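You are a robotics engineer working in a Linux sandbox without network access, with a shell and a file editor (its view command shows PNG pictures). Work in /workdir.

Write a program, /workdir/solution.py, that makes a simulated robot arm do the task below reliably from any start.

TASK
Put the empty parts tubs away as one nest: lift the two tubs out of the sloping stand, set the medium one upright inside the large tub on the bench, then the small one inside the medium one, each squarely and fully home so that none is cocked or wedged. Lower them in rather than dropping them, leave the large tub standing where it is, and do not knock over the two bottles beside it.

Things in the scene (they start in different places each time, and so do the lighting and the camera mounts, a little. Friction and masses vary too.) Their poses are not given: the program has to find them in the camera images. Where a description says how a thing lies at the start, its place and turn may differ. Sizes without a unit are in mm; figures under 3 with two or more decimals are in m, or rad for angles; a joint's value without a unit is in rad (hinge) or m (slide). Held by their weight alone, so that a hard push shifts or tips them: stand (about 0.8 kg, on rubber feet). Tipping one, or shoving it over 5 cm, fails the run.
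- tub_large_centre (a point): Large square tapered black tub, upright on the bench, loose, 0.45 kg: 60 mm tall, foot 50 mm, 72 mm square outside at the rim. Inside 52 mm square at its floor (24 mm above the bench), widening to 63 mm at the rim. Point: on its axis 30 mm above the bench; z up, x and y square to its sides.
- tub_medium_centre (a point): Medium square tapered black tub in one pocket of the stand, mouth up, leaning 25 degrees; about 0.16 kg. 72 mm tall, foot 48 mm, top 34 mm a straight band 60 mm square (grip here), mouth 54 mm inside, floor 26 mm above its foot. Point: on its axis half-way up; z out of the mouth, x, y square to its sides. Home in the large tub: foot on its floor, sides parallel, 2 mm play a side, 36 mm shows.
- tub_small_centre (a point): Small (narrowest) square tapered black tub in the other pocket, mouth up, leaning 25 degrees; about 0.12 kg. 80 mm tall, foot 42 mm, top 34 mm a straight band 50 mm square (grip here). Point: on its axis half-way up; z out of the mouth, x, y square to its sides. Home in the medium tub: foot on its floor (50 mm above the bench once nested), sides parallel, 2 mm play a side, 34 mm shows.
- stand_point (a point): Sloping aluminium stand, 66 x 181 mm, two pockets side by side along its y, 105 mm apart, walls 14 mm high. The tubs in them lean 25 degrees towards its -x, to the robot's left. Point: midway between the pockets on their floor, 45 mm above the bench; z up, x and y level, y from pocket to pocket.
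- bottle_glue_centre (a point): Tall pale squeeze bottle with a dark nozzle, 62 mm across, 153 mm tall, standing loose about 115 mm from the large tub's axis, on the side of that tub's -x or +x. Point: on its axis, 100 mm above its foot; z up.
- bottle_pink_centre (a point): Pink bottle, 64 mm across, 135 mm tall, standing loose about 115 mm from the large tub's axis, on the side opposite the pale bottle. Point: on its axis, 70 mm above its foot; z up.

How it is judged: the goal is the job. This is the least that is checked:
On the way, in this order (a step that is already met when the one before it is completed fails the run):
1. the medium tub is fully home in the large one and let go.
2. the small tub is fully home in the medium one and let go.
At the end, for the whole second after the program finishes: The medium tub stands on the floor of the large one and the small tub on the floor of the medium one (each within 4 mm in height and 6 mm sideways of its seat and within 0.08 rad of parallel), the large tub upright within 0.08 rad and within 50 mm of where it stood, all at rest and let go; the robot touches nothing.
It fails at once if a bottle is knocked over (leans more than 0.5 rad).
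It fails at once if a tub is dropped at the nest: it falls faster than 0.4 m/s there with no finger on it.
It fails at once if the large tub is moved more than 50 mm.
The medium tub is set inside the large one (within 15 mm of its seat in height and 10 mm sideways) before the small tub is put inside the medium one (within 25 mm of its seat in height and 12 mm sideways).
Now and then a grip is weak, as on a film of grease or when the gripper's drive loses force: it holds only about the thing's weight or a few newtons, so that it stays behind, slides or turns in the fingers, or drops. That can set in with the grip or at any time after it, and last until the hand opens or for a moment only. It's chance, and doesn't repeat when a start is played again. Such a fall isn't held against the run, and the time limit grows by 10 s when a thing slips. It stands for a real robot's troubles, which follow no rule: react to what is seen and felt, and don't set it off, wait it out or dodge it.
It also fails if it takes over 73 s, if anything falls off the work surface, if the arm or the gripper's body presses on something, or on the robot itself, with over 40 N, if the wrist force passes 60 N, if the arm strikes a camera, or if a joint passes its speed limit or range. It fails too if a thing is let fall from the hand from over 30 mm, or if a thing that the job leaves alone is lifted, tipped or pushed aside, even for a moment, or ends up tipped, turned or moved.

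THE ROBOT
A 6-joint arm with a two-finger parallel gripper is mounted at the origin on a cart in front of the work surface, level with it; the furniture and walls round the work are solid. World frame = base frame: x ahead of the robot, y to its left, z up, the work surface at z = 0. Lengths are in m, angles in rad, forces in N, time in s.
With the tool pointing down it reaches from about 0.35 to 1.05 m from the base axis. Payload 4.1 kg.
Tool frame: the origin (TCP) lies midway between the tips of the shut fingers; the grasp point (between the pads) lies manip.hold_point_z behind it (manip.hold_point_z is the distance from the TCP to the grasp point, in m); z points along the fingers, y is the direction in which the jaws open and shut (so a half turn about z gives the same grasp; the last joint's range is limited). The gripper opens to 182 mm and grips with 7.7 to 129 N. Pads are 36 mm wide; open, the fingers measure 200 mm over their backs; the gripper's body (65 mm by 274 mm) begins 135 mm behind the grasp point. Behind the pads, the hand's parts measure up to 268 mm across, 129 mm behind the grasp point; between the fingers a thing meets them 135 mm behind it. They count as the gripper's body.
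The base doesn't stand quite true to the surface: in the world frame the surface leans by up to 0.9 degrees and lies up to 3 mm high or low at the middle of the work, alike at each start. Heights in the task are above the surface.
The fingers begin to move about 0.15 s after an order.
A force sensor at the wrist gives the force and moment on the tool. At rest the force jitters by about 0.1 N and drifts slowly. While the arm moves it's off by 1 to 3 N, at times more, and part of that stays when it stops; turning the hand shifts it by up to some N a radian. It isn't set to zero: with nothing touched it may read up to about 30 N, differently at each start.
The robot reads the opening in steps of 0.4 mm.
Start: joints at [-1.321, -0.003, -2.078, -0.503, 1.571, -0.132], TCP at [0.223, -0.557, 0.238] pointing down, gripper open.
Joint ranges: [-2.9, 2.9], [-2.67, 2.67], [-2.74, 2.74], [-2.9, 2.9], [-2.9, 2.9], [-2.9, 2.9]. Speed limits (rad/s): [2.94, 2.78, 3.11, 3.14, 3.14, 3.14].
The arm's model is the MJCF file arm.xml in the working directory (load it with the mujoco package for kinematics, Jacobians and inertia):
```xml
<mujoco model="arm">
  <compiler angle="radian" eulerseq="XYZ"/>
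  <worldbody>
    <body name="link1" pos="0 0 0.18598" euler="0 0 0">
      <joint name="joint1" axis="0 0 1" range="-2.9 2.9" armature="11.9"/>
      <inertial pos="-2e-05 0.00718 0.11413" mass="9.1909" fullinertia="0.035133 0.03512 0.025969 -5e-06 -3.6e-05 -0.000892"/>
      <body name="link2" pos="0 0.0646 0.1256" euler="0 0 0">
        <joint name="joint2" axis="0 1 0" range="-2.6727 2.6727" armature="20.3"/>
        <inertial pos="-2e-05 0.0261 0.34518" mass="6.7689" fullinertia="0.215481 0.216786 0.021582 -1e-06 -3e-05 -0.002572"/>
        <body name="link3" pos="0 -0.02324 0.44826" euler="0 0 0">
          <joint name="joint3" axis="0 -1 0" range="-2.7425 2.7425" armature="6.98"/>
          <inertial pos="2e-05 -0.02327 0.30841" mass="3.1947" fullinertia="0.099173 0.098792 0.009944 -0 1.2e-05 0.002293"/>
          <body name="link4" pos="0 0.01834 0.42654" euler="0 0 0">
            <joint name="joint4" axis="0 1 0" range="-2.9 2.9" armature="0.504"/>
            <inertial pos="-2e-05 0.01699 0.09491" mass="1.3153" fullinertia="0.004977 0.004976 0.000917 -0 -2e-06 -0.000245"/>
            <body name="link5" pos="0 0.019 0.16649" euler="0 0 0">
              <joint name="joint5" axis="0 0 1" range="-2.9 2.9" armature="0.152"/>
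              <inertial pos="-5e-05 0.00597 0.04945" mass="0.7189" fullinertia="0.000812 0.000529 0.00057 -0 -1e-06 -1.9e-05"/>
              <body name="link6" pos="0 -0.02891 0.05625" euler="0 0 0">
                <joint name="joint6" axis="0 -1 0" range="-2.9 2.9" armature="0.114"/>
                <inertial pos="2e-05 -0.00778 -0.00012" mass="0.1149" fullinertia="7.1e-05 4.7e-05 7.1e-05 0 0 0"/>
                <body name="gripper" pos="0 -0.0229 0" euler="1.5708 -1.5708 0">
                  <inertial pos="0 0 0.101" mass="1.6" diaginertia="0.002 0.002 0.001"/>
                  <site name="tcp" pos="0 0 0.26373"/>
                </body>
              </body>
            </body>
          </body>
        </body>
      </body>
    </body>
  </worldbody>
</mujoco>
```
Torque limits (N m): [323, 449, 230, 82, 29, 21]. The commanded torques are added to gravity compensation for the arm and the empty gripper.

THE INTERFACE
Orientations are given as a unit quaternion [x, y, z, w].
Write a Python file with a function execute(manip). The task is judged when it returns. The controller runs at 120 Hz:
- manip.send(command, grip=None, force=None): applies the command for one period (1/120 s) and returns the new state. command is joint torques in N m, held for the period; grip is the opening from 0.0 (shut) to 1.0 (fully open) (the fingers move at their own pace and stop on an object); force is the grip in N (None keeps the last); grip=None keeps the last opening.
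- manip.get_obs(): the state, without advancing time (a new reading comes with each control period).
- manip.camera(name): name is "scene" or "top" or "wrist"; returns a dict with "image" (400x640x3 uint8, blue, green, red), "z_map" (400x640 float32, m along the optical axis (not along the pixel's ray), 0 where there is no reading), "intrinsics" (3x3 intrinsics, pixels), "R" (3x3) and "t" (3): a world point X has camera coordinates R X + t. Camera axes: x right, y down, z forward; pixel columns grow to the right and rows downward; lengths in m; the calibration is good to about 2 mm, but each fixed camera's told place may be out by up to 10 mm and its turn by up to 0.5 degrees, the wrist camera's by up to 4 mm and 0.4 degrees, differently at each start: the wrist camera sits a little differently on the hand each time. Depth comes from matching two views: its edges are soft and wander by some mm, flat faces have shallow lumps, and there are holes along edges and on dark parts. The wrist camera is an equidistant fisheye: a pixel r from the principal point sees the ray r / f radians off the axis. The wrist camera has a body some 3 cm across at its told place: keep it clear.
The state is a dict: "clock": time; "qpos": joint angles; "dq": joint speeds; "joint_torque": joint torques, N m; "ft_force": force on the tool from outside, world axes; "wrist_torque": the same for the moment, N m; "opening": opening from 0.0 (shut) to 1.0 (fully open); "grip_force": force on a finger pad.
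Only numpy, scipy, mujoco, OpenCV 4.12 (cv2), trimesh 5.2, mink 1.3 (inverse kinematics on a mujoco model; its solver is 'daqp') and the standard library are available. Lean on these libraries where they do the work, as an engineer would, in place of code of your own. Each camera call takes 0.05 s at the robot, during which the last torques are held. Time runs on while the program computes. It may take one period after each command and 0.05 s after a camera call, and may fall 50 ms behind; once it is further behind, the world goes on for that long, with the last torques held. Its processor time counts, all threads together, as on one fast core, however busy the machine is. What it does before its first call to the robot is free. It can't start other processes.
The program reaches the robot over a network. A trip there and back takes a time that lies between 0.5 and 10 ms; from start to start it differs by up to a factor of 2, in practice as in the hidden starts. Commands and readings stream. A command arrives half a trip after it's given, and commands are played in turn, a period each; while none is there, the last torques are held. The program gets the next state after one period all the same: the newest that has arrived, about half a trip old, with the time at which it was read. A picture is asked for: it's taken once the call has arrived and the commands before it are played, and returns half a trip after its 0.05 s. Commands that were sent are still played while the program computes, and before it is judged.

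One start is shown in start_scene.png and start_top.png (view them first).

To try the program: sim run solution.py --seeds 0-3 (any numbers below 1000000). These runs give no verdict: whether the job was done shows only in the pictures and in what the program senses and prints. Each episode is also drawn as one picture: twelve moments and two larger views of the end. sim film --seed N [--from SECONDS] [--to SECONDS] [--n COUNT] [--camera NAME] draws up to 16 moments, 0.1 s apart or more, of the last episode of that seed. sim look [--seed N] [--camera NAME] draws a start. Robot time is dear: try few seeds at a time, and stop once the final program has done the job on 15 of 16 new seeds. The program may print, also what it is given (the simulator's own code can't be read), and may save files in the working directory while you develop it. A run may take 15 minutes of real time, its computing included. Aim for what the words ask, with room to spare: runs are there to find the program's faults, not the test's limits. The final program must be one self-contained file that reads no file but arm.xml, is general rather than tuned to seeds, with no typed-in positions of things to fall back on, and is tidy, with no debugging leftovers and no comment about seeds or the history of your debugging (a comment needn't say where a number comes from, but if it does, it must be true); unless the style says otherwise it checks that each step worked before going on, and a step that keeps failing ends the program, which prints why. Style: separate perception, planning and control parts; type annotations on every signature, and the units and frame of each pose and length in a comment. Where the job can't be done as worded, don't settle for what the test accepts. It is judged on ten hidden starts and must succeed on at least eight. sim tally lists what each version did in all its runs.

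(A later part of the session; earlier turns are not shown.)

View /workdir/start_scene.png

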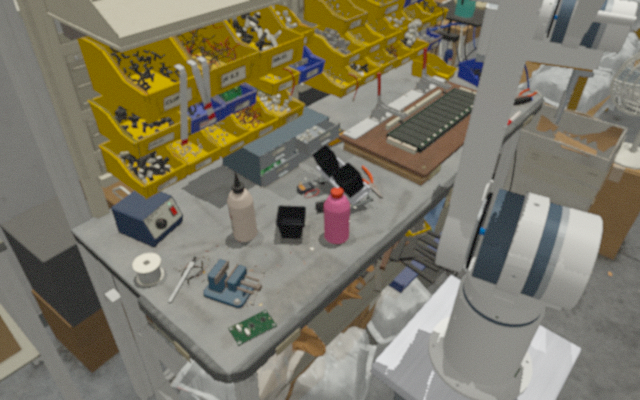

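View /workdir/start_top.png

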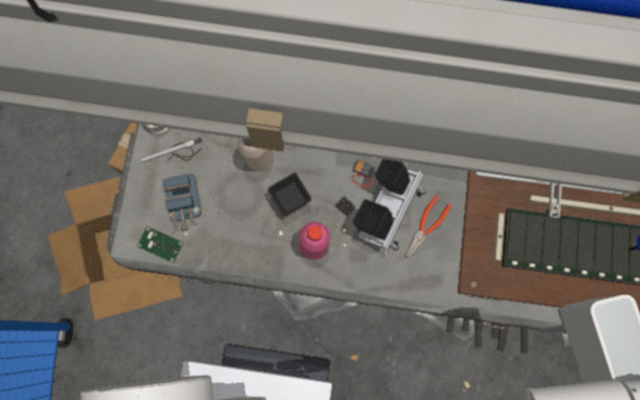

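```bash
cd /workdir; python - <<'E'
s=open('solution.py').read()
def R(a,b):
    global s
    assert s.count(a)==1,(s.count(a),a); s=s.replace(a,b)
def B(a,b,new):
    global s
    i=s.index(a);j=s.index(b,i);s=s[:i]+new+s[j:]
B('''        eye = to_local(pose, self.view.eye)
        distance, offsets''','    def _edge_terms','''        distance, offsets, normals = tub.surface_gap(local, to_local(pose, self.view.eye))
        return local, normals, offsets, 1 / (0.002 * (1 + (distance / scale) ** 2)) ** 2

''')
R("SP=[.002,0]\n","")
R("UPRIGHT = np.array([0.05, 0.05, 0.05, 1e-4, 1e-4, 1.0])","UPRIGHT = np.array([0.05, 0.05, 3e-4, 1e-4, 1e-4, 1.0])")
R('''        self.value = cv2.blur(cv2.max(cv2.max(*cv2.split(shot["image"])[:2]),
                                      cv2.extractChannel(shot["image"], 2)), (3, 3))
''','''        self.value = cv2.blur(cv2.cvtColor(shot["image"], cv2.COLOR_BGR2HSV)[..., 2], (3, 3))
''')
B('        if judged.sum() < 25:','    def _gap','''        _, _, offsets, weights = self._edge_terms(tub, pose, others, 0.003)
        on_edge = (weights > 0) & (np.abs(offsets) < 0.0012)
        depth_votes = min(judged.sum() / 2, 80)
        votes = depth_votes * agrees[judged].sum() / max(judged.sum(), 1) + on_edge.sum()
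        return float(votes / max(depth_votes + len(on_edge), 40))

''')
B('def locate_tubs','def locate_in_hand','''def stood_on(bench: Bench, pose: Pose, height: float) -> Pose:
    """The pose (world) set upright, with its origin at height (m) above the bench."""
    normal = bench.pose[:3, 2]
    return shifted(frame_along(normal, pose[:3, 0]), pose[:3, 3] + (height - bench.height(pose[:3, 3])) * normal)


def locate_tubs(finder: TubFinder, wanted: Sequence[Tub], last_seen: dict[Tub, Pose]) -> dict[Tub, Pose]:
    """Poses (world) of the wanted tubs in view: where they were last seen, or wherever they lie."""
    known = {tub: pose for tub, pose in last_seen.items() if tub not in wanted}
    for tub in wanted:
        if tub in last_seen:
            fit = finder.refine(tub, last_seen[tub], without(last_seen, tub), UPRIGHT if tub is LARGE else FREE)
            if fit.score > SURE_FIT:
                known[tub] = fit.pose
    while missing := [tub for tub in wanted if tub not in known]:
        fits = {tub: finder.search(tub, known) for tub in missing}
        for tub in missing:
            if tub in last_seen:
                again = finder.refine(tub, last_seen[tub], known, UPRIGHT if tub is LARGE else FREE)
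                fits[tub] = max(fits[tub], again, key=lambda fit: fit.score)
        accepted = []
        for tub in sorted(missing, key=lambda tub: -fits[tub].score):
            middle = to_parent(fits[tub].pose, tub.centre)
            if fits[tub].score > GOOD_FIT and all(np.linalg.norm(middle - other) > 0.05 for other in accepted):
                accepted.append(middle)
                known[tub] = fits[tub].pose
                if tub is LARGE:
                    known[tub] = finder.refine(tub, stood_on(finder.bench, known[tub], 0.0),
                                               without(known, tub), UPRIGHT).pose
        if not accepted:
            break
    return {tub: known[tub] for tub in wanted if tub in known}


''')
R("GOOD_FIT = 0.6\n","GOOD_FIT, SURE_FIT = 0.6, 0.8\n")
R("if best.score < 0.8:","if best.score < SURE_FIT:")
B('def find_obstacles','def seat_error','''def find_obstacles(views: Sequence[WristView], room: Array, bench: Bench, tubs: dict[Tub, Pose]) -> Array:
    """Points (m, world) on all that stands on or round the bench, the tubs left out.

    room holds a fixed camera's points (m, world), which fill in what the wrist camera misses.
    """
    cell = 0.006
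    clouds = []
    room = room[bench.height(room) > 0.03]
    for view in views:
        points = view.points[view.solid()]
        points = points[(bench.height(points) > 0.006) & (np.linalg.norm(points - view.eye, axis=1) > 0.15)]
        clouds.append(points[~view.behind_hand(points, 0.006)])
        room = room[~view.in_frame(room)]
    points = np.vstack([*clouds, room])
    points = points[(points[:, 0] > 0.28) & (points[:, 0] < 0.80) & (np.abs(points[:, 1]) < 0.55)]
    cells = np.floor(points / cell).astype(int) + 200
    points = points[np.unique(cells @ (1, 1000, 1000000), return_index=True)[1]]
    for tub, pose in tubs.items():
        points = points[~tub.encloses(to_local(pose, points), 0.008)]
    return np.vstack([points, bottle_points(points, tubs[LARGE])])


def bottle_points(seen: Array, nest: Pose) -> Array:
    """Points (m, world) all round the two bottles, of which only a part is among the seen points.

    The bottles stand on opposite sides of the large tub, whose pose (world) is nest.
    """
    local = to_local(nest, seen)
    tops = local[(local[:, 2] > 0.105) & (local[:, 2] < 0.17), :2]
    pairs = [[0.115 * side * axis for side in (-1, 1)] for axis in np.eye(2)]
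    pair = max(pairs, key=lambda spots: sum(np.sqrt((np.linalg.norm(tops - spot, axis=1) < 0.04).sum())
                                            for spot in spots))
    angles = np.linspace(0, 2 * np.pi, 20, endpoint=False)
    rings = [np.c_[radius * np.cos(angles), radius * np.sin(angles), np.full(20, z)]
             for z in np.arange(0.005, 0.16, 0.01) for radius in [np.interp(z, (0.11, 0.14), (0.034, 0.016))]]
    bottles = []
    for spot in pair:
        near = tops[np.linalg.norm(tops - spot, axis=1) < 0.04]
        centre = (np.median(near, axis=0) + spot) / 2 if len(near) > 5 else spot
        bottles.append(np.vstack(rings) + (*centre, 0))
    return to_parent(nest, np.vstack(bottles))


''')
B('def seat_error','# =====','''def seat_of(tub: Tub, tubs: dict[Tub, Pose]) -> Pose:
    """The tub's home pose, on the floor of the next larger one; all poses in the world frame."""
    outer = OUTER[tub]
    return tubs[outer] @ make_pose((0, 0, outer.floor))


def seat_error(tub: Tub, tubs: dict[Tub, Pose]) -> tuple[float, float, float]:
    """Height (m), sideways distance (m) and turn (rad) of a tub from home, given all poses (world)."""
    seat = nearest_turn(seat_of(tub, tubs), tubs[tub])
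    x, y, z = to_local(seat, to_parent(tubs[tub], tub.centre)) - tub.centre
    return float(z), float(np.hypot(x, y)), float(np.linalg.norm(turn_between(seat, tubs[tub])))


def is_home(tub: Tub, tubs: dict[Tub, Pose]) -> bool:
    height, sideways, turn = seat_error(tub, tubs)
    return abs(height) < 0.003 and sideways < 0.004 and turn < 0.055


''')
B("# Height (m, large tub's frame)","\n\n@dataclass","OUTER = {MEDIUM: LARGE, SMALL: MEDIUM}                   # which tub each one goes into\n")
B('GRIP_DEPTH = 0.026','# =====','''GRIP_DEPTHS = (0.026, 0.018)   # m from the rim down to the pads' lowest corner, best first
LEANS = np.radians([0, -12, 12, -25, 25, -40, 40, -52, 52, -65, 65])   # of fingers from a tub's axis
JAW_PLAY = 0.010         # m between each open pad and the tub
STAND_OFF = 0.060        # m back along the fingers from a grasp, clear of the rim
LIFT = 0.035             # m, enough to take a tub out of its pocket
HOVER = 0.066            # m above the seat, where a tub is lined up with the nest
AMPLE_ROOM = 2.5         # clearance, in margins, beyond which more is of no use


def grip_pose(tub: Tub, lean: float, depth: float) -> Pose:
    """The tub's pose (tool frame) with the fingers depth (m) down it, leaning (rad) about tool y."""
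    below_rim = depth - PAD_HALF_WIDTH * abs(np.sin(lean))
    return make_pose(turn=(0, np.pi + lean, 0)) @ make_pose((0, 0, below_rim - tub.height))


def backed_off(tool: Pose) -> Pose:
    """The tool pose (world) drawn back along the fingers until they clear the tub."""
    return tool @ make_pose((0, 0, -STAND_OFF))


def hover_over(seat: Pose) -> Pose:
    """The pose (world) in which a tub waits above its seat (world)."""
    return seat @ make_pose((0, 0, HOVER))


def carrying_boxes(tub: Tub, in_hand: Pose) -> list[Box]:
    """The hand with a tub at in_hand (tool frame)."""
    return [*hand_boxes(tub.top, 0.004), load_box(tub, in_hand)]


@dataclass
class Scene:
    """What is known of the workplace; points (m) and poses in the world frame."""
    bench: Bench
    obstacles: Array
    tubs: dict[Tub, Pose] = field(default_factory=dict)


@dataclass(frozen=True)
class Grasp:
    pose: Pose           # the tub's, world frame, in the quarter turn that suits the hand
    in_hand: Pose        # the tub's, tool frame
    lift: Array          # m, world: the move that frees the tub


class Planner:
    """Chooses grasps, placements and routes that keep clear of the scene."""

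    def __init__(self, kinematics: Kinematics, scene: Scene, ignored: Tub | None = None) -> None:
        """ignored is the tub that is being handled, and so is no obstacle."""
        self.kinematics, self.scene = kinematics, scene
        shells = [to_parent(pose, tub.shell) for tub, pose in without(scene.tubs, ignored).items()]
        self.points = np.vstack([scene.obstacles, *shells])
        self.tree = KDTree(self.points, balanced_tree=False)

    def clearance(self, tools: Sequence[Pose], boxes: list[Box]) -> Array:
        """For each tool pose (world), the least gap between the boxes and the scene, in margins."""
        room = np.full(len(tools), AMPLE_ROOM)
        for box in boxes:
            poses = np.array(tools) @ box.pose
            above_bench = self.scene.bench.height(poses[:, :3, 3]) - np.abs(poses[:, 2, :3]) @ box.half
            room = np.minimum(room, above_bench / box.margin)
            reach = np.linalg.norm(box.half) + AMPLE_ROOM * box.margin
            for k, near in enumerate(self.tree.query_ball_point(poses[:, :3, 3], reach, return_sorted=False)):
                if near:
                    outside = np.maximum(np.abs(to_local(poses[k], self.points[near])) - box.half, 0)
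                    room[k] = min(room[k], np.sqrt(np.einsum("ij,ij->i", outside, outside).min()) / box.margin)
        return room

    def grasp(self, tub: Tub, joints: Array) -> Grasp:
        """The best grasp from which the tub can also be carried to the nest and set in."""
        lift = self._lift(tub)
        options = []
        for pose, lean, depth in itertools.product(quarter_turns(self.scene.tubs[tub]), LEANS, GRIP_DEPTHS):
            in_hand = grip_pose(tub, lean, depth)
            tool = pose @ np.linalg.inv(in_hand)
            if tool[2, 2] < -0.5:
                swing = abs(pose[2, 0])                  # gravity's lever about the jaws' axis
                cost = 3 * abs(lean) + swing + 2 * (1 + tool[2, 2]) + 300 * (GRIP_DEPTHS[0] - depth)
                options.append((cost, tool, Grasp(pose, in_hand, lift)))
        boxes = hand_boxes(tub.top + 2 * JAW_PLAY, 0.002)
        best_cost, best = np.inf, None
        for cost, tool, grasp in sorted(options, key=lambda option: option[0]):
            if cost + 0.6 >= best_cost:
                break
            tools = [shifted(tool, lift), tool, backed_off(tool)]
            room = self.clearance(tools, boxes).min()
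            cost += 2 * (AMPLE_ROOM - room)
            lifted = self._reach(tools) if room >= 1 and cost < best_cost else None
            if lifted is None:
                continue
            try:
                price, seat = self.seat(tub, grasp.in_hand, lifted)
                cost += price + 0.2 * np.abs(lifted - joints).max()
                if cost < best_cost:
                    hover = hover_over(seat) @ np.linalg.inv(grasp.in_hand)
                    cost += self.route(lifted, hover, carrying_boxes(tub, grasp.in_hand))[0]
            except StepFailed:
                continue
            if cost < best_cost:
                best_cost, best = cost, grasp
        if best is None:
            raise StepFailed(f"there is no room to grasp the {tub.name} tub where it lies")
        return best

    def seat(self, tub: Tub, in_hand: Pose, joints: Array, least_room: float = 1.0) -> tuple[float, Pose]:
        """Cost and pose (world) of the best turn in which to seat a tub held at in_hand (tool frame)."""
        boxes = hand_boxes(tub.top + 2 * JAW_PLAY, 0.001)
        options = []
        for seat in quarter_turns(seat_of(tub, self.scene.tubs)):
            tool = seat @ np.linalg.inv(in_hand)
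            tools = [shifted(tool, (0, 0, HOVER)), tool, backed_off(tool)]
            room = self.clearance(tools, boxes).min()
            reached = self._reach(tools) if room >= least_room else None
            if reached is not None:
                options.append((2 * (AMPLE_ROOM - room) + 0.3 * np.abs(reached - joints).max(), seat))
        if not options:
            raise StepFailed(f"there is no room for the hand to set the {tub.name} tub in")
        return min(options, key=lambda option: option[0])

    def route(self, start: Array, goal: Pose, boxes: list[Box], least_room: float = 1.0) -> tuple[float, list[Array]]:
        """Cost and joint paths from start to the tool pose goal (world), with as little detour as is safe."""
        first, end = self.kinematics.tool_pose(start), self.kinematics.solve(goal)
        if end is None:
            raise StepFailed("the goal is out of the arm's reach")
        at_ends = self.clearance([first, goal], boxes).min()
        lowest, highest = sorted((first[2, 3], goal[2, 3]))
        detours = []
        for level, back in itertools.product((lowest, *(highest + np.arange(0, 0.16, 0.025))), (0, 0.04, 0.08)):
            steps = [np.array([-back, 0, max(level - pose[2, 3], 0)]) for pose in (first, goal)]
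            detours.append((4 * np.linalg.norm(steps, axis=1).sum(), steps))
        best_cost, best = np.inf, None
        for cost, (out, into) in sorted(detours, key=lambda detour: detour[0]):
            if cost + 0.15 >= best_cost:
                break
            try:
                up = [self.kinematics.line(start, shifted(first, out))] if np.abs(out).max() > 0.002 else []
                down = [self.kinematics.line(end, shifted(goal, into))[::-1]] if np.abs(into).max() > 0.002 else []
            except StepFailed:
                continue
            paths = [*up, np.linspace(up[0][-1] if up else start, down[0][0] if down else end, 20), *down]
            room = self.clearance([self.kinematics.tool_pose(q) for q in np.vstack(paths)], boxes)
            cost += 3 * max(min(at_ends, 2.0) - room.min(), 0) + 3 * np.maximum(1.5 - room, 0).mean()
            if room.min() >= min(least_room, at_ends - 0.1) and cost < best_cost:
                best_cost, best = cost, paths
        if best is None:
            raise StepFailed("there is no clear route")
        return best_cost, best

    def _lift(self, tub: Tub) -> Array:
        """The move (m, world) that frees the tub: along its axis from a pocket, else straight up."""
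        pose, seat = self.scene.tubs[tub], seat_of(tub, self.scene.tubs)
        if np.linalg.norm(pose[:2, 3] - seat[:2, 3]) < 0.05:
            return np.array([0, 0, np.clip(seat[2, 3] + HOVER - pose[2, 3], 0.02, HOVER)])
        return LIFT * (pose[:3, 2] if pose[2, 2] > 0.8 else np.array([0, 0, 1.0]))

    def _reach(self, tools: Sequence[Pose]) -> Array | None:
        """Joint angles for the first tool pose (world) if all the poses are well within reach."""
        reached = [None]
        for tool in tools:
            reached.append(self.kinematics.solve(tool, reached[-1]))
            if reached[-1] is None or (np.abs(reached[-1]) > self.kinematics.limit - (0, 0, 0.02, 0.1, 0.1, 0.1)).any():
                return None
        return reached[1]


''')
R("from scipy.spatial.transform","from scipy.spatial import KDTree\nfrom scipy.spatial.transform")
R("def without(poses: dict[Tub, Pose], tub: Tub)","def without(poses: dict[Tub, Pose], tub: Tub | None)")
R("self.limit = self.model.jnt_range[:, 1] - 0.05","self.limit = self.model.jnt_range[:, 1] - 0.03")
R('''        self.model.opt.disableflags = mujoco.mjtDisableBit.mjDSBL_CONSTRAINT.value
''','')
R('''        self.data = mujoco.MjData(self.model)
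''','''        self.model.opt.disableflags = mujoco.mjtDisableBit.mjDSBL_CONSTRAINT.value
        self.data = mujoco.MjData(self.model)
''')
R('''    def rest(self''','''    @property
    def grip_is_firm(self) -> bool:
        return self.state["grip_force"] > 0.8 * GRIP_FORCE

    def rest(self''')
B('# Tool poses (world), fingers down','def execute','''# Tool poses (world), fingers down, from which the wrist camera overlooks the bench within reach.
LOOKOUTS = [make_pose((x, y, 0.30), (np.pi, 0, 0))
            for x, y in ((0.37, -0.10), (0.45, -0.08), (0.42, 0.12), (0.42, -0.28))]
ATTEMPTS = 5
SEATING_FORCE = 6.0      # N
OVERTRAVEL = 0.003       # m past where a tub is expected to touch down


class Nesting:
    """The job, step by step; each step raises StepFailed unless it is seen or felt to have worked."""

    scene: Scene

    def __init__(self, manip: Any) -> None:
        self.kinematics = Kinematics()
        self.robot = Robot(manip, self.kinematics)
        self.side_error = 0.0                            # m, the wrist camera's, along tool y
        self.room = np.zeros((0, 3))                     # m, world: points on the furniture
        self.nested: list[Tub] = []
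        self.way_down: Pose | None = None                # tool pose (world) that sets the held tub down

    def run(self) -> None:
        self.get_bearings()
        for tub in (MEDIUM, SMALL):
            self.put_away(tub)

    def report(self, message: str) -> None:
        print(f"{self.robot.state['clock']:5.1f} s  {message}")

    def wrist_view(self) -> WristView:
        shot = self.robot.picture("wrist")
        return WristView(shot, self.robot.tool, self.robot.gap, self.side_error)

    def look(self) -> TubFinder:
        return TubFinder(self.wrist_view(), self.scene.bench)

    def go_to(self, goal: Pose) -> None:
        """Take the empty hand round the obstacles to goal (world)."""
        boxes = hand_boxes(max(self.robot.gap, self.robot.ordered_gap)) + hand_boxes(self.robot.ordered_gap)[:2]
        self.robot.follow(Planner(self.kinematics, self.scene).route(self.robot.joints, goal, boxes)[1], TRAVEL)

    def get_bearings(self) -> None:
        """Map the furniture, calibrate the wrist camera, and find the bench and the tubs."""
        overview = View(self.robot.picture("scene"), False, np.zeros(3))
        room = overview.points[overview.solid()]
        self.room = room[(room[:, 0] > 0.3) & (np.linalg.norm(room[:, :2] - self.robot.tool[:2, 3], axis=1) > 0.2)]
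        self.robot.follow([np.linspace(self.robot.joints, self.kinematics.solve(LOOKOUTS[0]), 10)], TRAVEL)
        self.side_error = camera_side_error(self.wrist_view())
        self.scene = Scene(find_bench(self.wrist_view()), self.room)
        self.survey()

    def survey(self) -> None:
        """Find the obstacles and the tubs afresh, from two lookouts or as many more as it takes."""
        wanted = [tub for tub in TUBS if tub not in self.nested]
        views, found = [], {}
        for lookout in LOOKOUTS:
            if np.linalg.norm(lookout[:3, 3] - self.robot.tool[:3, 3]) > 0.01:
                self.go_to(lookout)
            finder = self.look()
            views.append(finder.view)
            if len(views) > 1:
                found |= locate_tubs(finder, [tub for tub in wanted if tub not in found], self.scene.tubs | found)
            if len(found) == len(wanted):
                self.move_nest(found[LARGE])
                self.scene.tubs |= found
                self.scene.obstacles = find_obstacles(views, self.room, self.scene.bench, self.scene.tubs)
                return
        missing = " and the ".join(tub.name for tub in wanted if tub not in found)
        raise StepFailed(f"the {missing} tub cannot be found")

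    def move_nest(self, pose: Pose) -> None:
        """Note the large tub's new pose (world); what is home in it goes along."""
        tubs = self.scene.tubs
        for tub in self.nested:
            tubs[tub] = pose @ np.linalg.inv(tubs[LARGE]) @ tubs[tub]
        tubs[LARGE] = pose

    def put_away(self, tub: Tub) -> None:
        """Nest one tub, starting over from wherever it has ended up if a step fails."""
        tubs = self.scene.tubs
        for _ in range(ATTEMPTS):
            try:
                in_hand = self.pick(tub)
                self.carry(tub, in_hand)
                self.set_in(tub, in_hand)
                self.inspect(tub)
            except StepFailed as failure:
                self.report(f"{failure}; looking again")
                self.withdraw(tub)
                self.survey()
            height, sideways, turn = seat_error(tub, tubs)
            if is_home(tub, tubs):
                self.report(f"the {tub.name} tub is home: {height * 1e3:+.1f} mm in height, "
                            f"{sideways * 1e3:.1f} mm sideways, {turn:.3f} rad off parallel")
                self.settle(tub)
                return
        raise StepFailed(f"the {tub.name} tub is not home after {ATTEMPTS} attempts")

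    def settle(self, tub: Tub) -> None:
        """From now on count the tub as a part of the nest, standing flat on its seat."""
        tubs = self.scene.tubs
        seat = seat_of(tub, tubs)
        x, y, _ = to_local(seat, to_parent(tubs[tub], tub.centre))
        yaw = turn_between(seat, nearest_turn(tubs[tub], seat))[2]
        tubs[tub] = seat @ make_pose((x, y, 0), (0, 0, yaw))
        self.nested.append(tub)

    def pick(self, tub: Tub) -> Pose:
        """Grasp the tub and lift it free; returns its pose in the tool frame."""
        robot, others = self.robot, without(self.scene.tubs, tub)
        grasp = Planner(self.kinematics, self.scene, tub).grasp(tub, robot.joints)
        robot.set_gap(tub.top + 4 * JAW_PLAY)
        self.go_to(backed_off(grasp.pose @ np.linalg.inv(grasp.in_hand)))
        fit = self.look().refine(tub, grasp.pose, others)
        if fit.score < GOOD_FIT:
            raise StepFailed(f"the {tub.name} tub is not where it was")
        self.scene.tubs[tub] = fit.pose
        tool = fit.pose @ np.linalg.inv(grasp.in_hand)
        robot.set_gap(tub.top + 2 * JAW_PLAY)
        robot.move_straight(backed_off(tool), CLOSE_IN)
        robot.move_straight(tool, CLOSE_IN)
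        robot.grip(tub)
        self.way_down = tool
        robot.move_straight(shifted(tool, grasp.lift), CLOSE_IN)
        in_hand = locate_in_hand(self.look(), tub, grasp.in_hand, others)
        slid = np.linalg.norm(in_hand[:3, 3] - grasp.in_hand[:3, 3]) > 0.005
        swung = np.linalg.norm(turn_between(in_hand, grasp.in_hand)) > 0.08
        if (slid or not robot.grip_is_firm) and not swung:   # once swung, it no longer fits its pocket
            raise StepFailed(f"the grip on the {tub.name} tub is too weak to carry it")
        return in_hand

    def carry(self, tub: Tub, in_hand: Pose) -> None:
        """Bring the tub, held at in_hand (tool frame), upright over the nest."""
        planner, joints = Planner(self.kinematics, self.scene, tub), self.robot.joints
        seat = planner.seat(tub, in_hand, joints, least_room=0.4)[1]
        hover = hover_over(seat) @ np.linalg.inv(in_hand)
        paths = planner.route(joints, hover, carrying_boxes(tub, in_hand), least_room=0.4)[1]
        self.way_down = None
        self.robot.follow(paths, CARRY)

    def line_up(self, tub: Tub, in_hand: Pose) -> tuple[Pose, Pose]:
        """Centre the held tub over the nest, seeing both in one picture so that camera errors cancel.

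        Takes the tub's last pose in the tool frame; returns its new one, and its seat (world).
        """
        for _ in range(4):
            finder = self.look()
            in_hand = locate_in_hand(finder, tub, in_hand, without(self.scene.tubs, tub))
            self.scene.tubs[tub] = held = finder.view.tool @ in_hand
            self.measure_nest(finder)
            seat = nearest_turn(seat_of(tub, self.scene.tubs), held)
            hover = hover_over(seat)
            self.robot.move_straight(hover @ np.linalg.inv(in_hand), CLOSE_IN)
            offset = np.linalg.norm(to_local(hover, held[:3, 3])[:2])
            if offset < 0.005 and np.linalg.norm(turn_between(hover, held)) < 0.05:
                return in_hand, seat
        raise StepFailed(f"the {tub.name} tub keeps moving in the fingers")

    def measure_nest(self, finder: TubFinder) -> None:
        tubs = self.scene.tubs
        fit = finder.refine(LARGE, tubs[LARGE], without(tubs, LARGE), UPRIGHT)
        if fit.score < GOOD_FIT:
            raise StepFailed("the large tub is not where it was")
        self.move_nest(fit.pose)

    def set_in(self, tub: Tub, in_hand: Pose) -> None:
        """Lower the tub held at in_hand (tool frame) until it stands on the floor, and let go."""
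        robot, tubs = self.robot, self.scene.tubs
        for _ in range(3):
            in_hand, seat = self.line_up(tub, in_hand)
            hover = robot.tool
            goal = seat @ make_pose((0, 0, -OVERTRAVEL)) @ np.linalg.inv(in_hand)
            robot.feel_towards(goal, OVERTRAVEL + 0.003, SEATING_FORCE)
            in_hand = locate_in_hand(self.look(), tub, in_hand, without(tubs, tub))
            tubs[tub] = robot.tool @ in_hand
            height = seat_error(tub, tubs)[0]
            if height < 0.004:
                robot.release(tub.top + 2 * JAW_PLAY)
                robot.move_straight(backed_off(robot.tool), CARRY)
                return
            self.report(f"the {tub.name} tub stopped {height * 1e3:.0f} mm short of home; lifting it again")
            robot.move_straight(hover, CLOSE_IN)
        raise StepFailed(f"the {tub.name} tub does not go in")

    def inspect(self, tub: Tub) -> None:
        """Check by eye that the tub that was let go is home."""
        finder, tubs = self.look(), self.scene.tubs
        fit = finder.refine(tub, tubs[tub], without(tubs, tub))
        tubs[tub] = fit.pose
        self.measure_nest(finder)
        if fit.score < GOOD_FIT or not is_home(tub, tubs):
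            raise StepFailed(f"the {tub.name} tub does not look to be home")

    def withdraw(self, tub: Tub) -> None:
        """After a failure, set down what is still held, and draw the hand back."""
        robot = self.robot
        if robot.held is not None:
            try:
                below = shifted(robot.tool, (0, 0, -0.15)) if self.way_down is None else self.way_down
                robot.feel_towards(below, OVERTRAVEL, SEATING_FORCE)
            except StepFailed as failure:
                self.report(str(failure))
        robot.held = None
        if robot.gap > tub.top - 0.008:
            robot.release(max(robot.gap, tub.top + 2 * JAW_PLAY))
        if robot.tool[2, 3] < LOOKOUTS[0][2, 3] - STAND_OFF:
            robot.move_straight(backed_off(robot.tool), CARRY)
        robot.set_gap(tub.top + 4 * JAW_PLAY)


''')
R('''        self.held: Tub | None = None
''','''        self.held: Tub | None = None
        self.ordered_gap = self.gap                      # m
''')
R('''        """Start the fingers towards gap (m)."""
''','''        """Start the fingers towards gap (m)."""
        self.ordered_gap = gap
''')
R('''            if stopped or self._lost_load():''','''            if stopped or self._lost_load():''')
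R('''        self.rest(PERIOD)
        unloaded''','''        self.rest(PERIOD)
        unloaded''')
open('solution.py','w').write(s)
E
cat > t5.py <<'E'
from an import *
import sys
d=load('r0');f=d['F'](3);b=d['b'];tubs=S.locate_tubs(f,S.TUBS,{})
ov=S.View(d['shots'][0][2],False,np.zeros(3));room=ov.points[ov.solid()];room=room[np.linalg.norm(room[:,:2]-[.223,-.557],axis=1)>.2]
P=S.find_obstacles([f.view],room,b,tubs)
furn=P[(P[:,0]>.665)|(P[:,1]>.17)|(P[:,1]<-.38)]
rng=np.random.default_rng(int(sys.argv[2]));U=rng.uniform
q0=K.solve(S.LOOKOUTS[1]);mode=sys.argv[1];ok=0;n=0
oc=S.Planner.clearance
for it in range(40):
    left=rng.random()<.5
    st=S.make_pose((U(.46,.55),U(0,.06) if left else U(-.25,-.18),.045),(0,0,-np.pi/2+U(-.55,.55)))
    lg=S.make_pose((U(.46,.55),U(-.27,-.19) if left else U(0,.07),0),(0,0,U(-.95,.95)))
    sg=rng.choice([-1,1]);T={S.LARGE:lg,S.MEDIUM:st@S.make_pose((0,sg*.0525,0),(0,-.436,0)),S.SMALL:st@S.make_pose((0,-sg*.0525,0),(0,-.436,0))}
    g=np.array([(x,y,z) for x in np.linspace(-.033,.033,10) for y in np.linspace(-.09,.09,25) for z in ((0,.014) if abs(x)>.03 else (0,))]);stp=S.to_parent(st@S.make_pose(turn=(0,-.436,0)),g)
    bt=S.bottle_points(np.zeros((0,3)),lg)
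    if np.linalg.norm(bt[:,None,:2]-stp[None,::5,:2],axis=2).min()<.03 or bt[:,0].max()>.70: continue
    sc=S.Scene(b,np.vstack([furn,stp,bt]),T)
    for tub in(S.MEDIUM,S.SMALL):
        if mode=='fall':
            while 1:
                p=S.make_pose((U(.42,.60),U(-.25,.1),0),(0,0,U(-4,4)))@S.make_pose((0,0,tub.foot/2),(0,np.pi/2-.1,0))@S.make_pose((0,0,-.03))
                if S.KDTree(np.vstack([stp,bt,S.to_parent(lg,S.LARGE.shell),S.to_parent(T[S.SMALL],S.SMALL.shell)])[:,:2]).query(S.to_parent(p,tub.shell)[:,:2])[0].min()>.005:break
            T[tub]=p
        t0=time.process_time();n+=1
        try:
            pl=S.Planner(K,sc,tub);G=pl.grasp(tub,q0);t1=time.process_time()-t0;tool=G.pose@np.linalg.inv(G.in_hand)
            pl2=S.Planner(K,sc);bx=S.hand_boxes(tub.top+.04);c0,pa0=pl2.route(q0,S.backed_off(tool),bx)
            q=K.solve(S.shifted(tool,G.lift));c,seat=pl.seat(tub,G.in_hand,q);c2,pa=pl.route(q,S.hover_over(seat)@np.linalg.inv(G.in_hand),S.carrying_boxes(tub,G.in_hand))
            tl=[K.tool_pose(x) for x in np.vstack(pa)];ok+=1
            print(it,tub.name,G.pose[:2,3],'lean %3.0f'%np.degrees(np.arcsin(G.in_hand[0,2])),'swing %.2f'%abs(G.pose[2,0]),'room %.1f seatcost %.1f route %.1f segs %d/%d top %.2f q3 %.2f t %.2f'%(pl.clearance([tool],S.hand_boxes(tub.top+.02,.002))[0],c,pl.clearance(tl,S.carrying_boxes(tub,G.in_hand)).min(),len(pa0),len(pa),max(x[2,3] for x in tl),np.vstack(pa)[:,2].min(),t1))
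        except S.StepFailed as e: print(it,tub.name,T[tub][:3,3],T[tub][:3,2],'FAIL',e,'t %.1f'%(time.process_time()-t0))
        T[tub]=S.seat_of(tub,T);q0=K.solve(S.LOOKOUTS[1])
print(ok,n)
E
export OMP_NUM_THREADS=1 OPENBLAS_NUM_THREADS=1; python t5.py norm 0 > o1 & python t5.py fall 1 > o2; wait; cat o1 o2
```

```text
0 medium [ 0.5295 -0.2738] lean  12 swing 0.00 room 2.5 seatcost 0.2 route 2.4 segs 1/1 top 0.14 q3 -2.53 t 0.02
0 small [ 0.439  -0.2205] lean   0 swing 0.00 room 2.5 seatcost 0.1 route 2.5 segs 1/3 top 0.19 q3 -2.37 t 0.03
1 medium [ 0.589  -0.2202] lean  25 swing 0.00 room 2.5 seatcost 0.3 route 2.0 segs 1/3 top 0.20 q3 -2.52 t 0.15
1 small [ 0.4993 -0.1656] lean  12 swing 0.00 room 2.5 seatcost 0.3 route 2.5 segs 1/3 top 0.20 q3 -2.48 t 0.15
2 medium [0.4865 0.044 ] lean   0 swing 0.00 room 2.5 seatcost 0.3 route 2.5 segs 1/3 top 0.24 q3 -2.28 t 0.35
2 small [0.5889 0.021 ] lean  25 swing 0.00 room 2.5 seatcost 0.3 route 2.5 segs 1/3 top 0.20 q3 -2.60 t 0.05
3 medium [ 0.5602 -0.1958] lean -12 swing 0.42 room 2.5 seatcost 0.6 route 2.0 segs 1/1 top 0.14 q3 -2.50 t 0.10
3 small [ 0.4705 -0.2504] lean -12 swing 0.42 room 2.5 seatcost 0.7 route 2.0 segs 1/2 top 0.17 q3 -2.61 t 0.06
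4 medium [ 0.546  -0.2279] lean   0 swing 0.00 room 2.5 seatcost 0.2 route 2.0 segs 1/1 top 0.14 q3 -2.47 t 0.02
4 small [ 0.4441 -0.2532] lean -12 swing 0.00 room 2.5 seatcost 0.3 route 1.9 segs 1/2 top 0.17 q3 -2.54 t 0.06
5 medium [ 0.5437 -0.2202] lean  12 swing 0.00 room 2.4 seatcost 0.1 route 2.3 segs 1/1 top 0.14 q3 -2.58 t 0.03
5 small [ 0.4407 -0.1998] lean   0 swing 0.00 room 2.5 seatcost 0.1 route 2.5 segs 1/3 top 0.19 q3 -2.53 t 0.02
6 medium [ 0.5275 -0.2296] lean  12 swing 0.00 room 2.5 seatcost 0.1 route 2.0 segs 1/1 top 0.14 q3 -2.50 t 0.02
6 small [ 0.4333 -0.1832] lean   0 swing 0.00 room 2.5 seatcost 0.1 route 2.5 segs 1/3 top 0.19 q3 -2.42 t 0.03
7 medium [0.5427 0.0062] lean  12 swing 0.00 room 2.5 seatcost 0.2 route 2.4 segs 1/3 top 0.16 q3 -2.45 t 0.14
7 small [0.4378 0.0119] lean   0 swing 0.00 room 2.5 seatcost 0.2 route 2.2 segs 1/3 top 0.22 q3 -2.48 t 0.04
8 medium [0.5302 0.0101] lean   0 swing 0.00 room 2.5 seatcost 0.2 route 2.5 segs 1/3 top 0.16 q3 -2.36 t 0.02
8 small [0.4256 0.0008] lean   0 swing 0.00 room 2.5 seatcost 0.2 route 2.2 segs 1/2 top 0.17 q3 -2.58 t 0.01
9 medium [0.5163 0.0615] lean   0 swing 0.00 room 2.5 seatcost 0.2 route 2.5 segs 1/3 top 0.16 q3 -2.52 t 0.02
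9 small [0.4227 0.014 ] lean -12 swing 0.00 room 2.5 seatcost 0.3 route 2.5 segs 1/3 top 0.20 q3 -2.55 t 0.03
10 medium [0.4696 0.0348] lean   0 swing 0.00 room 2.5 seatcost 0.2 route 2.5 segs 1/3 top 0.16 q3 -2.65 t 0.02
10 small [0.562  0.0846] lean   0 swing 0.00 room 2.5 seatcost 0.3 route 2.1 segs 1/2 top 0.17 q3 -2.40 t 0.02
11 medium [ 0.5484 -0.1865] lean   0 swing 0.00 room 2.3 seatcost 0.2 route 2.1 segs 1/2 top 0.14 q3 -2.47 t 0.03
11 small [ 0.4462 -0.2107] lean -12 swing 0.42 room 2.5 seatcost 0.5 route 2.5 segs 1/3 top 0.20 q3 -2.62 t 0.10
12 medium [ 0.5955 -0.2285] lean  12 swing 0.00 room 2.5 seatcost 0.2 route 2.5 segs 1/3 top 0.19 q3 -2.58 t 0.19
12 small [ 0.4988 -0.2694] lean -12 swing 0.00 room 2.5 seatcost 0.5 route 2.1 segs 1/2 top 0.17 q3 -2.49 t 0.13
13 medium [ 0.5843 -0.2316] lean  25 swing 0.00 room 2.5 seatcost 0.2 route 2.3 segs 1/3 top 0.20 q3 -2.64 t 0.11
13 small [ 0.4838 -0.2012] lean   0 swing 0.00 room 2.5 seatcost 0.1 route 2.5 segs 1/3 top 0.19 q3 -2.38 t 0.03
14 medium [ 0.5458 -0.2102] lean  12 swing 0.00 room 1.3 seatcost 0.2 route 1.7 segs 1/3 top 0.20 q3 -2.49 t 0.39
14 small [ 0.4539 -0.1594] lean   0 swing 0.00 room 2.5 seatcost 0.3 route 2.5 segs 1/3 top 0.19 q3 -2.35 t 0.03
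15 medium [0.575  0.0546] lean   0 swing 0.00 room 2.5 seatcost 0.2 route 2.3 segs 1/3 top 0.16 q3 -2.41 t 0.02
15 small [0.4815 0.0069] lean   0 swing 0.00 room 2.5 seatcost 0.2 route 1.9 segs 1/2 top 0.17 q3 -2.64 t 0.02
16 medium [0.4463 0.0544] lean   0 swing 0.00 room 2.5 seatcost 0.3 route 2.5 segs 1/3 top 0.16 q3 -2.50 t 0.03
16 small [0.5511 0.0616] lean   0 swing 0.00 room 2.5 seatcost 0.3 route 2.0 segs 1/3 top 0.17 q3 -2.37 t 0.04
17 medium [0.4335 0.032 ] lean   0 swing 0.00 room 2.5 seatcost 0.2 route 2.5 segs 1/3 top 0.16 q3 -2.53 t 0.02
17 small [0.5384 0.0383] lean   0 swing 0.00 room 2.5 seatcost 0.2 route 2.5 segs 1/3 top 0.20 q3 -2.30 t 0.05
18 medium [0.4877 0.0122] lean   0 swing 0.00 room 2.5 seatcost 0.2 route 2.5 segs 1/3 top 0.16 q3 -2.64 t 0.02
18 small [0.5796 0.063 ] lean   0 swing 0.00 room 2.5 seatcost 0.2 route 2.0 segs 1/2 top 0.17 q3 -2.39 t 0.02
19 medium [0.5426 0.0293] lean -12 swing 0.00 room 2.5 seatcost 0.2 route 2.1 segs 3/3 top 0.19 q3 -2.44 t 0.07
19 small [0.4506 0.0799] lean   0 swing 0.00 room 2.5 seatcost 0.2 route 1.9 segs 1/3 top 0.22 q3 -2.22 t 0.21
20 medium [0.5446 0.0135] lean   0 swing 0.00 room 2.5 seatcost 0.2 route 2.5 segs 1/3 top 0.21 q3 -2.37 t 0.07
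20 small [ 0.4411 -0.0041] lean   0 swing 0.00 room 2.5 seatcost 0.2 route 2.5 segs 1/3 top 0.19 q3 -2.59 t 0.03
21 medium [ 0.413  -0.2193] lean   0 swing 0.42 room 2.5 seatcost 0.1 route 1.9 segs 1/2 top 0.14 q3 -2.65 t 0.03
21 small [ 0.5177 -0.2274] lean   0 swing 0.00 room 2.5 seatcost 0.1 route 2.5 segs 1/3 top 0.19 q3 -2.40 t 0.03
22 medium [0.5322 0.0732] lean   0 swing 0.00 room 2.5 seatcost 0.3 route 2.5 segs 1/3 top 0.21 q3 -2.45 t 0.19
22 small [0.4363 0.0304] lean -12 swing 0.00 room 2.5 seatcost 0.3 route 2.4 segs 1/3 top 0.17 q3 -2.49 t 0.03
23 medium [0.4876 0.0391] lean   0 swing 0.00 room 2.5 seatcost 0.3 route 2.1 segs 1/3 top 0.16 q3 -2.47 t 0.02
23 small [0.5908 0.0584] lean  12 swing 0.00 room 2.5 seatcost 0.2 route 2.1 segs 1/2 top 0.17 q3 -2.40 t 0.08
24 medium [ 0.5338 -0.2303] lean   0 swing 0.00 room 2.5 seatcost 0.2 route 2.4 segs 1/2 top 0.14 q3 -2.48 t 0.03
24 small [ 0.4307 -0.2499] lean -12 swing 0.42 room 2.5 seatcost 0.2 route 2.5 segs 1/3 top 0.20 q3 -2.62 t 0.07
25 medium [ 0.5645 -0.2349] lean   0 swing 0.00 room 2.5 seatcost 0.2 route 2.1 segs 1/1 top 0.14 q3 -2.42 t 0.02
25 small [ 0.4596 -0.2379] lean   0 swing 0.42 room 2.5 seatcost 0.2 route 2.5 segs 1/3 top 0.24 q3 -2.58 t 0.31
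26 medium [ 0.4152 -0.2223] lean -25 swing 0.42 room 2.5 seatcost 0.4 route 2.4 segs 1/3 top 0.19 q3 -2.59 t 0.10
26 small [ 0.506  -0.1696] lean   0 swing 0.00 room 2.5 seatcost 0.3 route 2.5 segs 1/3 top 0.19 q3 -2.67 t 0.04
27 medium [0.5578 0.0617] lean   0 swing 0.00 room 2.5 seatcost 0.3 route 2.0 segs 1/3 top 0.21 q3 -2.44 t 0.17
27 small [0.4661 0.0106] lean -12 swing 0.00 room 2.5 seatcost 0.2 route 2.3 segs 1/2 top 0.17 q3 -2.49 t 0.02
28 medium [ 0.444  -0.0091] lean   0 swing 0.00 room 2.5 seatcost 0.2 route 2.5 segs 1/3 top 0.16 q3 -2.66 t 0.03
28 small [0.5458 0.0167] lean   0 swing 0.00 room 2.5 seatcost 0.2 route 2.5 segs 1/3 top 0.20 q3 -2.40 t 0.03
29 medium [ 0.4808 -0.165 ] lean   0 swing 0.00 room 2.5 seatcost 0.1 route 2.3 segs 1/2 top 0.14 q3 -2.50 t 0.02
29 small [ 0.5771 -0.2068] lean  25 swing 0.00 room 2.5 seatcost 1.5 route 2.3 segs 1/3 top 0.23 q3 -2.49 t 0.10
30 medium [ 0.5562 -0.2286] lean   0 swing 0.00 room 2.5 seatcost 0.2 route 2.2 segs 1/1 top 0.14 q3 -2.45 t 0.02
30 small [ 0.4531 -0.2485] lean   0 swing 0.00 room 2.5 seatcost 0.2 route 2.5 segs 1/3 top 0.19 q3 -2.66 t 0.03
31 medium [ 0.518  -0.2267] lean  12 swing 0.00 room 2.5 seatcost 0.2 route 2.1 segs 1/3 top 0.19 q3 -2.50 t 0.15
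31 small [ 0.4187 -0.1923] lean   0 swing 0.00 room 2.3 seatcost 0.1 route 2.5 segs 1/3 top 0.24 q3 -2.52 t 0.27
32 medium [0.4942 0.0491] lean   0 swing 0.00 room 2.5 seatcost 0.3 route 2.0 segs 1/3 top 0.16 q3 -2.35 t 0.02
32 small [0.5992 0.047 ] lean  12 swing 0.00 room 2.3 seatcost 0.2 route 2.2 segs 1/3 top 0.17 q3 -2.43 t 0.05
33 medium [0.5867 0.0129] lean  25 swing 0.00 room 2.5 seatcost 0.3 route 2.1 segs 1/3 top 0.17 q3 -2.56 t 0.08
33 small [0.4836 0.0329] lean   0 swing 0.00 room 2.5 seatcost 0.3 route 2.0 segs 1/3 top 0.17 q3 -2.33 t 0.06
34 medium [0.5901 0.0171] lean  12 swing 0.00 room 2.5 seatcost 0.2 route 2.5 segs 1/3 top 0.16 q3 -2.46 t 0.11
34 small [ 0.4879 -0.0067] lean   0 swing 0.00 room 2.5 seatcost 0.2 route 2.1 segs 1/2 top 0.17 q3 -2.53 t 0.02
35 medium [0.5451 0.0274] lean   0 swing 0.00 room 2.5 seatcost 0.2 route 2.1 segs 1/3 top 0.24 q3 -2.37 t 0.09
35 small [0.4402 0.0227] lean   0 swing 0.00 room 2.5 seatcost 0.3 route 2.2 segs 1/3 top 0.19 q3 -2.51 t 0.02
36 medium [ 0.4855 -0.2519] lean   0 swing 0.00 room 2.5 seatcost 0.2 route 2.5 segs 1/3 top 0.19 q3 -2.59 t 0.07
36 small [ 0.5879 -0.2286] lean   0 swing 0.00 room 2.5 seatcost 0.2 route 2.3 segs 1/3 top 0.19 q3 -2.36 t 0.06
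37 medium [ 0.4972 -0.2292] lean   0 swing 0.42 room 2.5 seatcost 0.4 route 2.5 segs 1/3 top 0.19 q3 -2.60 t 0.09
37 small [ 0.5981 -0.2003] lean   0 swing 0.00 room 2.5 seatcost 0.2 route 2.1 segs 1/3 top 0.19 q3 -2.36 t 0.07
38 medium [ 0.4341 -0.2003] lean   0 swing 0.00 room 2.5 seatcost 0.2 route 2.3 segs 1/3 top 0.19 q3 -2.67 t 0.03
38 small [ 0.5388 -0.1922] lean   0 swing 0.00 room 2.5 seatcost 0.2 route 2.5 segs 1/3 top 0.20 q3 -2.49 t 0.04
39 medium [0.4501 0.0563] lean   0 swing 0.00 room 2.5 seatcost 0.4 route 2.5 segs 1/3 top 0.16 q3 -2.30 t 0.11
39 small [0.5462 0.014 ] lean -12 swing 0.00 room 2.5 seatcost 0.2 route 2.5 segs 3/3 top 0.20 q3 -2.42 t 0.05
80 80
0 medium [ 0.5369 -0.1567  0.021 ] [-0.6684  0.737   0.0998] FAIL there is no room to grasp the medium tub where it lies t 0.0
0 small [ 0.5037 -0.0849  0.018 ] [-0.9723 -0.2112  0.0998] FAIL there is no room to grasp the small tub where it lies t 0.0
1 medium [ 0.5891 -0.0296  0.021 ] [-0.9758 -0.1945  0.0998] FAIL there is no room to grasp the medium tub where it lies t 0.0
1 small [ 0.5248 -0.098   0.018 ] [-0.4359  0.8945  0.0998] FAIL there is no room to grasp the small tub where it lies t 0.0
2 medium [ 0.5378 -0.1406  0.021 ] [0.9349 0.3406 0.0998] FAIL there is no room to grasp the medium tub where it lies t 0.0
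2 small [ 0.4803 -0.1316] lean  65 swing 1.00 room 2.5 seatcost 0.4 route 2.5 segs 1/3 top 0.31 q3 -2.44 t 0.28
3 medium [ 0.4521 -0.1576  0.021 ] [0.8135 0.5729 0.0998] FAIL there is no room to grasp the medium tub where it lies t 0.0
3 small [ 0.5859 -0.0351  0.018 ] [-0.9752 -0.1976  0.0998] FAIL there is no room to grasp the small tub where it lies t 0.0
4 medium [ 0.5438 -0.1511  0.021 ] [0.4226 0.9008 0.0998] FAIL there is no room to grasp the medium tub where it lies t 0.0
4 small [ 0.4587 -0.1174  0.018 ] [0.9945 0.0303 0.0998] FAIL there is no room to grasp the small tub where it lies t 0.0
5 medium [ 0.6279 -0.1685] lean -65 swing 1.00 room 2.1 seatcost 1.4 route 2.5 segs 1/3 top 0.23 q3 -2.52 t 0.09
5 small [ 0.4711 -0.1144  0.018 ] [ 0.9783 -0.1815  0.0998] FAIL there is no room to grasp the small tub where it lies t 0.0
6 medium [ 0.5688 -0.0384  0.021 ] [-0.9125 -0.3966  0.0998] FAIL there is no room to grasp the medium tub where it lies t 0.0
6 small [ 0.4269 -0.0507  0.018 ] [ 0.9196 -0.3798  0.0998] FAIL there is no room to grasp the small tub where it lies t 0.0
7 medium [0.5249 0.0012 0.021 ] [-0.9194 -0.3805  0.0998] FAIL there is no room to grasp the medium tub where it lies t 0.0
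7 small [ 0.6066 -0.1094  0.018 ] [-0.9748  0.1997  0.0998] FAIL there is no room to grasp the small tub where it lies t 0.0
8 medium [ 0.4958 -0.0584  0.021 ] [ 0.8188 -0.5653  0.0998] FAIL there is no room to grasp the medium tub where it lies t 0.0
8 small [0.4954 0.0982 0.018 ] [ 0.9396 -0.3275  0.0998] FAIL there is no room to grasp the small tub where it lies t 0.0
9 medium [0.4648 0.0722 0.021 ] [-0.6668  0.7385  0.0998] FAIL there is no room to grasp the medium tub where it lies t 0.0
9 small [ 0.4918 -0.0675  0.018 ] [-0.7623  0.6395  0.0998] FAIL there is no room to grasp the small tub where it lies t 0.0
10 medium [ 0.4795 -0.0622  0.021 ] [ 0.981  -0.1661  0.0998] FAIL there is no room to grasp the medium tub where it lies t 0.0
10 small [ 0.4579 -0.0315  0.018 ] [ 0.9949 -0.0123  0.0998] FAIL there is no room to grasp the small tub where it lies t 0.0
11 medium [ 0.4225 -0.0814  0.021 ] [ 0.8805 -0.4635  0.0998] FAIL there is no room to grasp the medium tub where it lies t 0.0
11 small [ 0.4286 -0.1365  0.018 ] [0.9359 0.3379 0.0998] FAIL there is no room to grasp the small tub where it lies t 0.0
12 medium [ 0.5018 -0.008 ] lean  40 swing 1.00 room 2.1 seatcost 0.4 route 2.5 segs 1/3 top 0.27 q3 -2.64 t 0.11
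12 small [ 0.425 -0.11 ] lean  52 swing 1.00 room 2.5 seatcost 1.5 route 2.1 segs 1/3 top 0.21 q3 -2.37 t 0.09
13 medium [ 0.5159 -0.109   0.021 ] [-0.7912 -0.6033  0.0998] FAIL there is no room to grasp the medium tub where it lies t 0.0
13 small [ 0.4761 -0.0508  0.018 ] [-0.8482  0.5201  0.0998] FAIL there is no room to grasp the small tub where it lies t 0.0
14 medium [ 0.4931 -0.136   0.021 ] [ 0.6425 -0.7597  0.0998] FAIL there is no room to grasp the medium tub where it lies t 0.0
14 small [ 0.5177 -0.1047  0.018 ] [-0.7337  0.6721  0.0998] FAIL there is no room to grasp the small tub where it lies t 0.0
15 medium [0.6035 0.0731 0.021 ] [-0.6112 -0.7852  0.0998] FAIL there is no room to grasp the medium tub where it lies t 0.0
15 small [0.5396 0.0518 0.018 ] [-0.6627  0.7422  0.0998] FAIL there is no room to grasp the small tub where it lies t 0.0
16 medium [ 0.5492 -0.1804  0.021 ] [0.5263 0.8444 0.0998] FAIL there is no room to grasp the medium tub where it lies t 0.0
16 small [ 0.4623 -0.0373] lean  65 swing 1.00 room 2.5 seatcost 0.6 route 2.1 segs 1/3 top 0.31 q3 -2.67 t 0.29
17 medium [ 0.4492 -0.0163  0.021 ] [0.948  0.3024 0.0998] FAIL there is no room to grasp the medium tub where it lies t 0.0
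17 small [ 0.5367 -0.09    0.018 ] [-0.981   0.1663  0.0998] FAIL there is no room to grasp the small tub where it lies t 0.0
18 medium [0.6198 0.0826] lean  65 swing 1.00 room 1.7 seatcost 1.7 route 0.4 segs 1/2 top 0.16 q3 -2.50 t 0.08
18 small [ 0.5995 -0.0637] lean -65 swing 1.00 room 2.5 seatcost 0.4 route 2.5 segs 1/3 top 0.29 q3 -2.66 t 0.17
19 medium [ 0.5705 -0.1029] lean -52 swing 1.00 room 1.4 seatcost 1.3 route 2.1 segs 1/3 top 0.23 q3 -2.71 t 0.07
19 small [ 0.47   -0.0342] lean  52 swing 1.00 room 2.5 seatcost 0.8 route 2.1 segs 3/3 top 0.21 q3 -2.44 t 0.27
20 medium [ 0.4786 -0.1342  0.021 ] [-0.9759  0.194   0.0998] FAIL there is no room to grasp the medium tub where it lies t 0.0
20 small [ 0.5585 -0.0441  0.018 ] [0.9948 0.0183 0.0998] FAIL there is no room to grasp the small tub where it lies t 0.0
21 medium [ 0.5789 -0.1745  0.021 ] [-0.736  -0.6696  0.0998] FAIL there is no room to grasp the medium tub where it lies t 0.0
21 small [ 0.4304 -0.0473  0.018 ] [0.9666 0.2361 0.0998] FAIL there is no room to grasp the small tub where it lies t 0.0
22 medium [ 0.6014 -0.0537  0.021 ] [-0.0561 -0.9934  0.0998] FAIL there is no room to grasp the medium tub where it lies t 0.0
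22 small [ 0.5541 -0.1176  0.018 ] [-0.992  -0.0771  0.0998] FAIL there is no room to grasp the small tub where it lies t 0.0
24 medium [ 0.5958 -0.0936  0.021 ] [-0.1165 -0.9882  0.0998] FAIL there is no room to grasp the medium tub where it lies t 0.0
24 small [ 0.565 -0.1    0.018] [-0.9939  0.0459  0.0998] FAIL there is no room to grasp the small tub where it lies t 0.0
25 medium [ 0.4999 -0.1005  0.021 ] [-0.8798 -0.4647  0.0998] FAIL there is no room to grasp the medium tub where it lies t 0.0
25 small [ 0.4697 -0.0935  0.018 ] [-0.9948 -0.0196  0.0998] FAIL there is no room to grasp the small tub where it lies t 0.0
26 medium [ 0.4977 -0.0094  0.021 ] [-0.9596 -0.2631  0.0998] FAIL there is no room to grasp the medium tub where it lies t 0.0
26 small [0.4432 0.063  0.018 ] [-0.5063 -0.8566  0.0998] FAIL there is no room to grasp the small tub where it lies t 0.0
27 medium [ 0.5911 -0.1228  0.021 ] [-0.9569  0.2726  0.0998] FAIL there is no room to grasp the medium tub where it lies t 0.0
27 small [ 0.535  -0.0449  0.018 ] [-0.9943  0.0374  0.0998] FAIL there is no room to grasp the small tub where it lies t 0.0
28 medium [ 0.5689 -0.2327  0.021 ] [ 0.8654 -0.491   0.0998] FAIL there is no room to grasp the medium tub where it lies t 0.0
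28 small [ 0.5845 -0.0153  0.018 ] [-0.6477 -0.7554  0.0998] FAIL there is no room to grasp the small tub where it lies t 0.0
29 medium [ 0.5863 -0.0048  0.021 ] [-0.9931  0.0609  0.0998] FAIL there is no room to grasp the medium tub where it lies t 0.0
29 small [ 0.4769 -0.1413  0.018 ] [-0.7411  0.6639  0.0998] FAIL there is no room to grasp the small tub where it lies t 0.0
30 medium [ 0.4392 -0.1514  0.021 ] [0.8012 0.59   0.0998] FAIL there is no room to grasp the medium tub where it lies t 0.0
30 small [ 0.5709 -0.1377  0.018 ] [ 0.9636 -0.2479  0.0998] FAIL there is no room to grasp the small tub where it lies t 0.0
31 medium [ 0.6035 -0.098   0.021 ] [-0.9423 -0.3196  0.0998] FAIL there is no room to grasp the medium tub where it lies t 0.0
31 small [ 0.4382 -0.0013  0.018 ] [-0.5421 -0.8344  0.0998] FAIL there is no room to grasp the small tub where it lies t 0.0
32 medium [ 0.4886 -0.1173  0.021 ] [-0.9906  0.0933  0.0998] FAIL there is no room to grasp the medium tub where it lies t 0.0
32 small [ 0.4506 -0.0833  0.018 ] [ 0.9832 -0.1525  0.0998] FAIL there is no room to grasp the small tub where it lies t 0.0
33 medium [ 0.5567 -0.1463  0.021 ] [-0.7888  0.6065  0.0998] FAIL there is no room to grasp the medium tub where it lies t 0.0
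33 small [ 0.472  -0.1002  0.018 ] [-0.9104  0.4015  0.0998] FAIL there is no room to grasp the small tub where it lies t 0.0
34 medium [ 0.4865 -0.076   0.021 ] [-0.9698 -0.2225  0.0998] FAIL there is no room to grasp the medium tub where it lies t 0.0
34 small [ 0.4603 -0.1267  0.018 ] [-0.9689  0.2266  0.0998] FAIL there is no room to grasp the small tub where it lies t 0.0
35 medium [ 0.4914 -0.0218] lean -52 swing 1.00 room 1.4 seatcost 1.0 route 0.7 segs 3/3 top 0.16 q3 -2.13 t 0.04
35 small [ 0.6179 -0.0433] lean -52 swing 1.00 room 1.6 seatcost 0.6 route 2.5 segs 1/3 top 0.21 q3 -2.60 t 0.09
36 medium [ 0.558  -0.1093  0.021 ] [-0.9927 -0.0673  0.0998] FAIL there is no room to grasp the medium tub where it lies t 0.0
36 small [ 0.4771 -0.1338  0.018 ] [-0.935   0.3403  0.0998] FAIL there is no room to grasp the small tub where it lies t 0.0
37 medium [ 0.5329 -0.0645  0.021 ] [-0.8345 -0.5419  0.0998] FAIL there is no room to grasp the medium tub where it lies t 0.0
37 small [ 0.5289 -0.1026  0.018 ] [0.8846 0.4556 0.0998] FAIL there is no room to grasp the small tub where it lies t 0.0
38 medium [ 0.5945 -0.1065  0.021 ] [-0.869   0.4847  0.0998] FAIL there is no room to grasp the medium tub where it lies t 0.0
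38 small [ 0.5759 -0.0512] lean -65 swing 1.00 room 2.5 seatcost 0.5 route 2.3 segs 1/3 top 0.21 q3 -2.61 t 0.05
39 medium [ 0.4515 -0.0639  0.021 ] [-0.8042 -0.5859  0.0998] FAIL there is no room to grasp the medium tub where it lies t 0.0
39 small [ 0.5304 -0.1464] lean  52 swing 1.00 room 2.5 seatcost 1.0 route 2.2 segs 1/2 top 0.19 q3 -2.65 t 0.22
13 78
```

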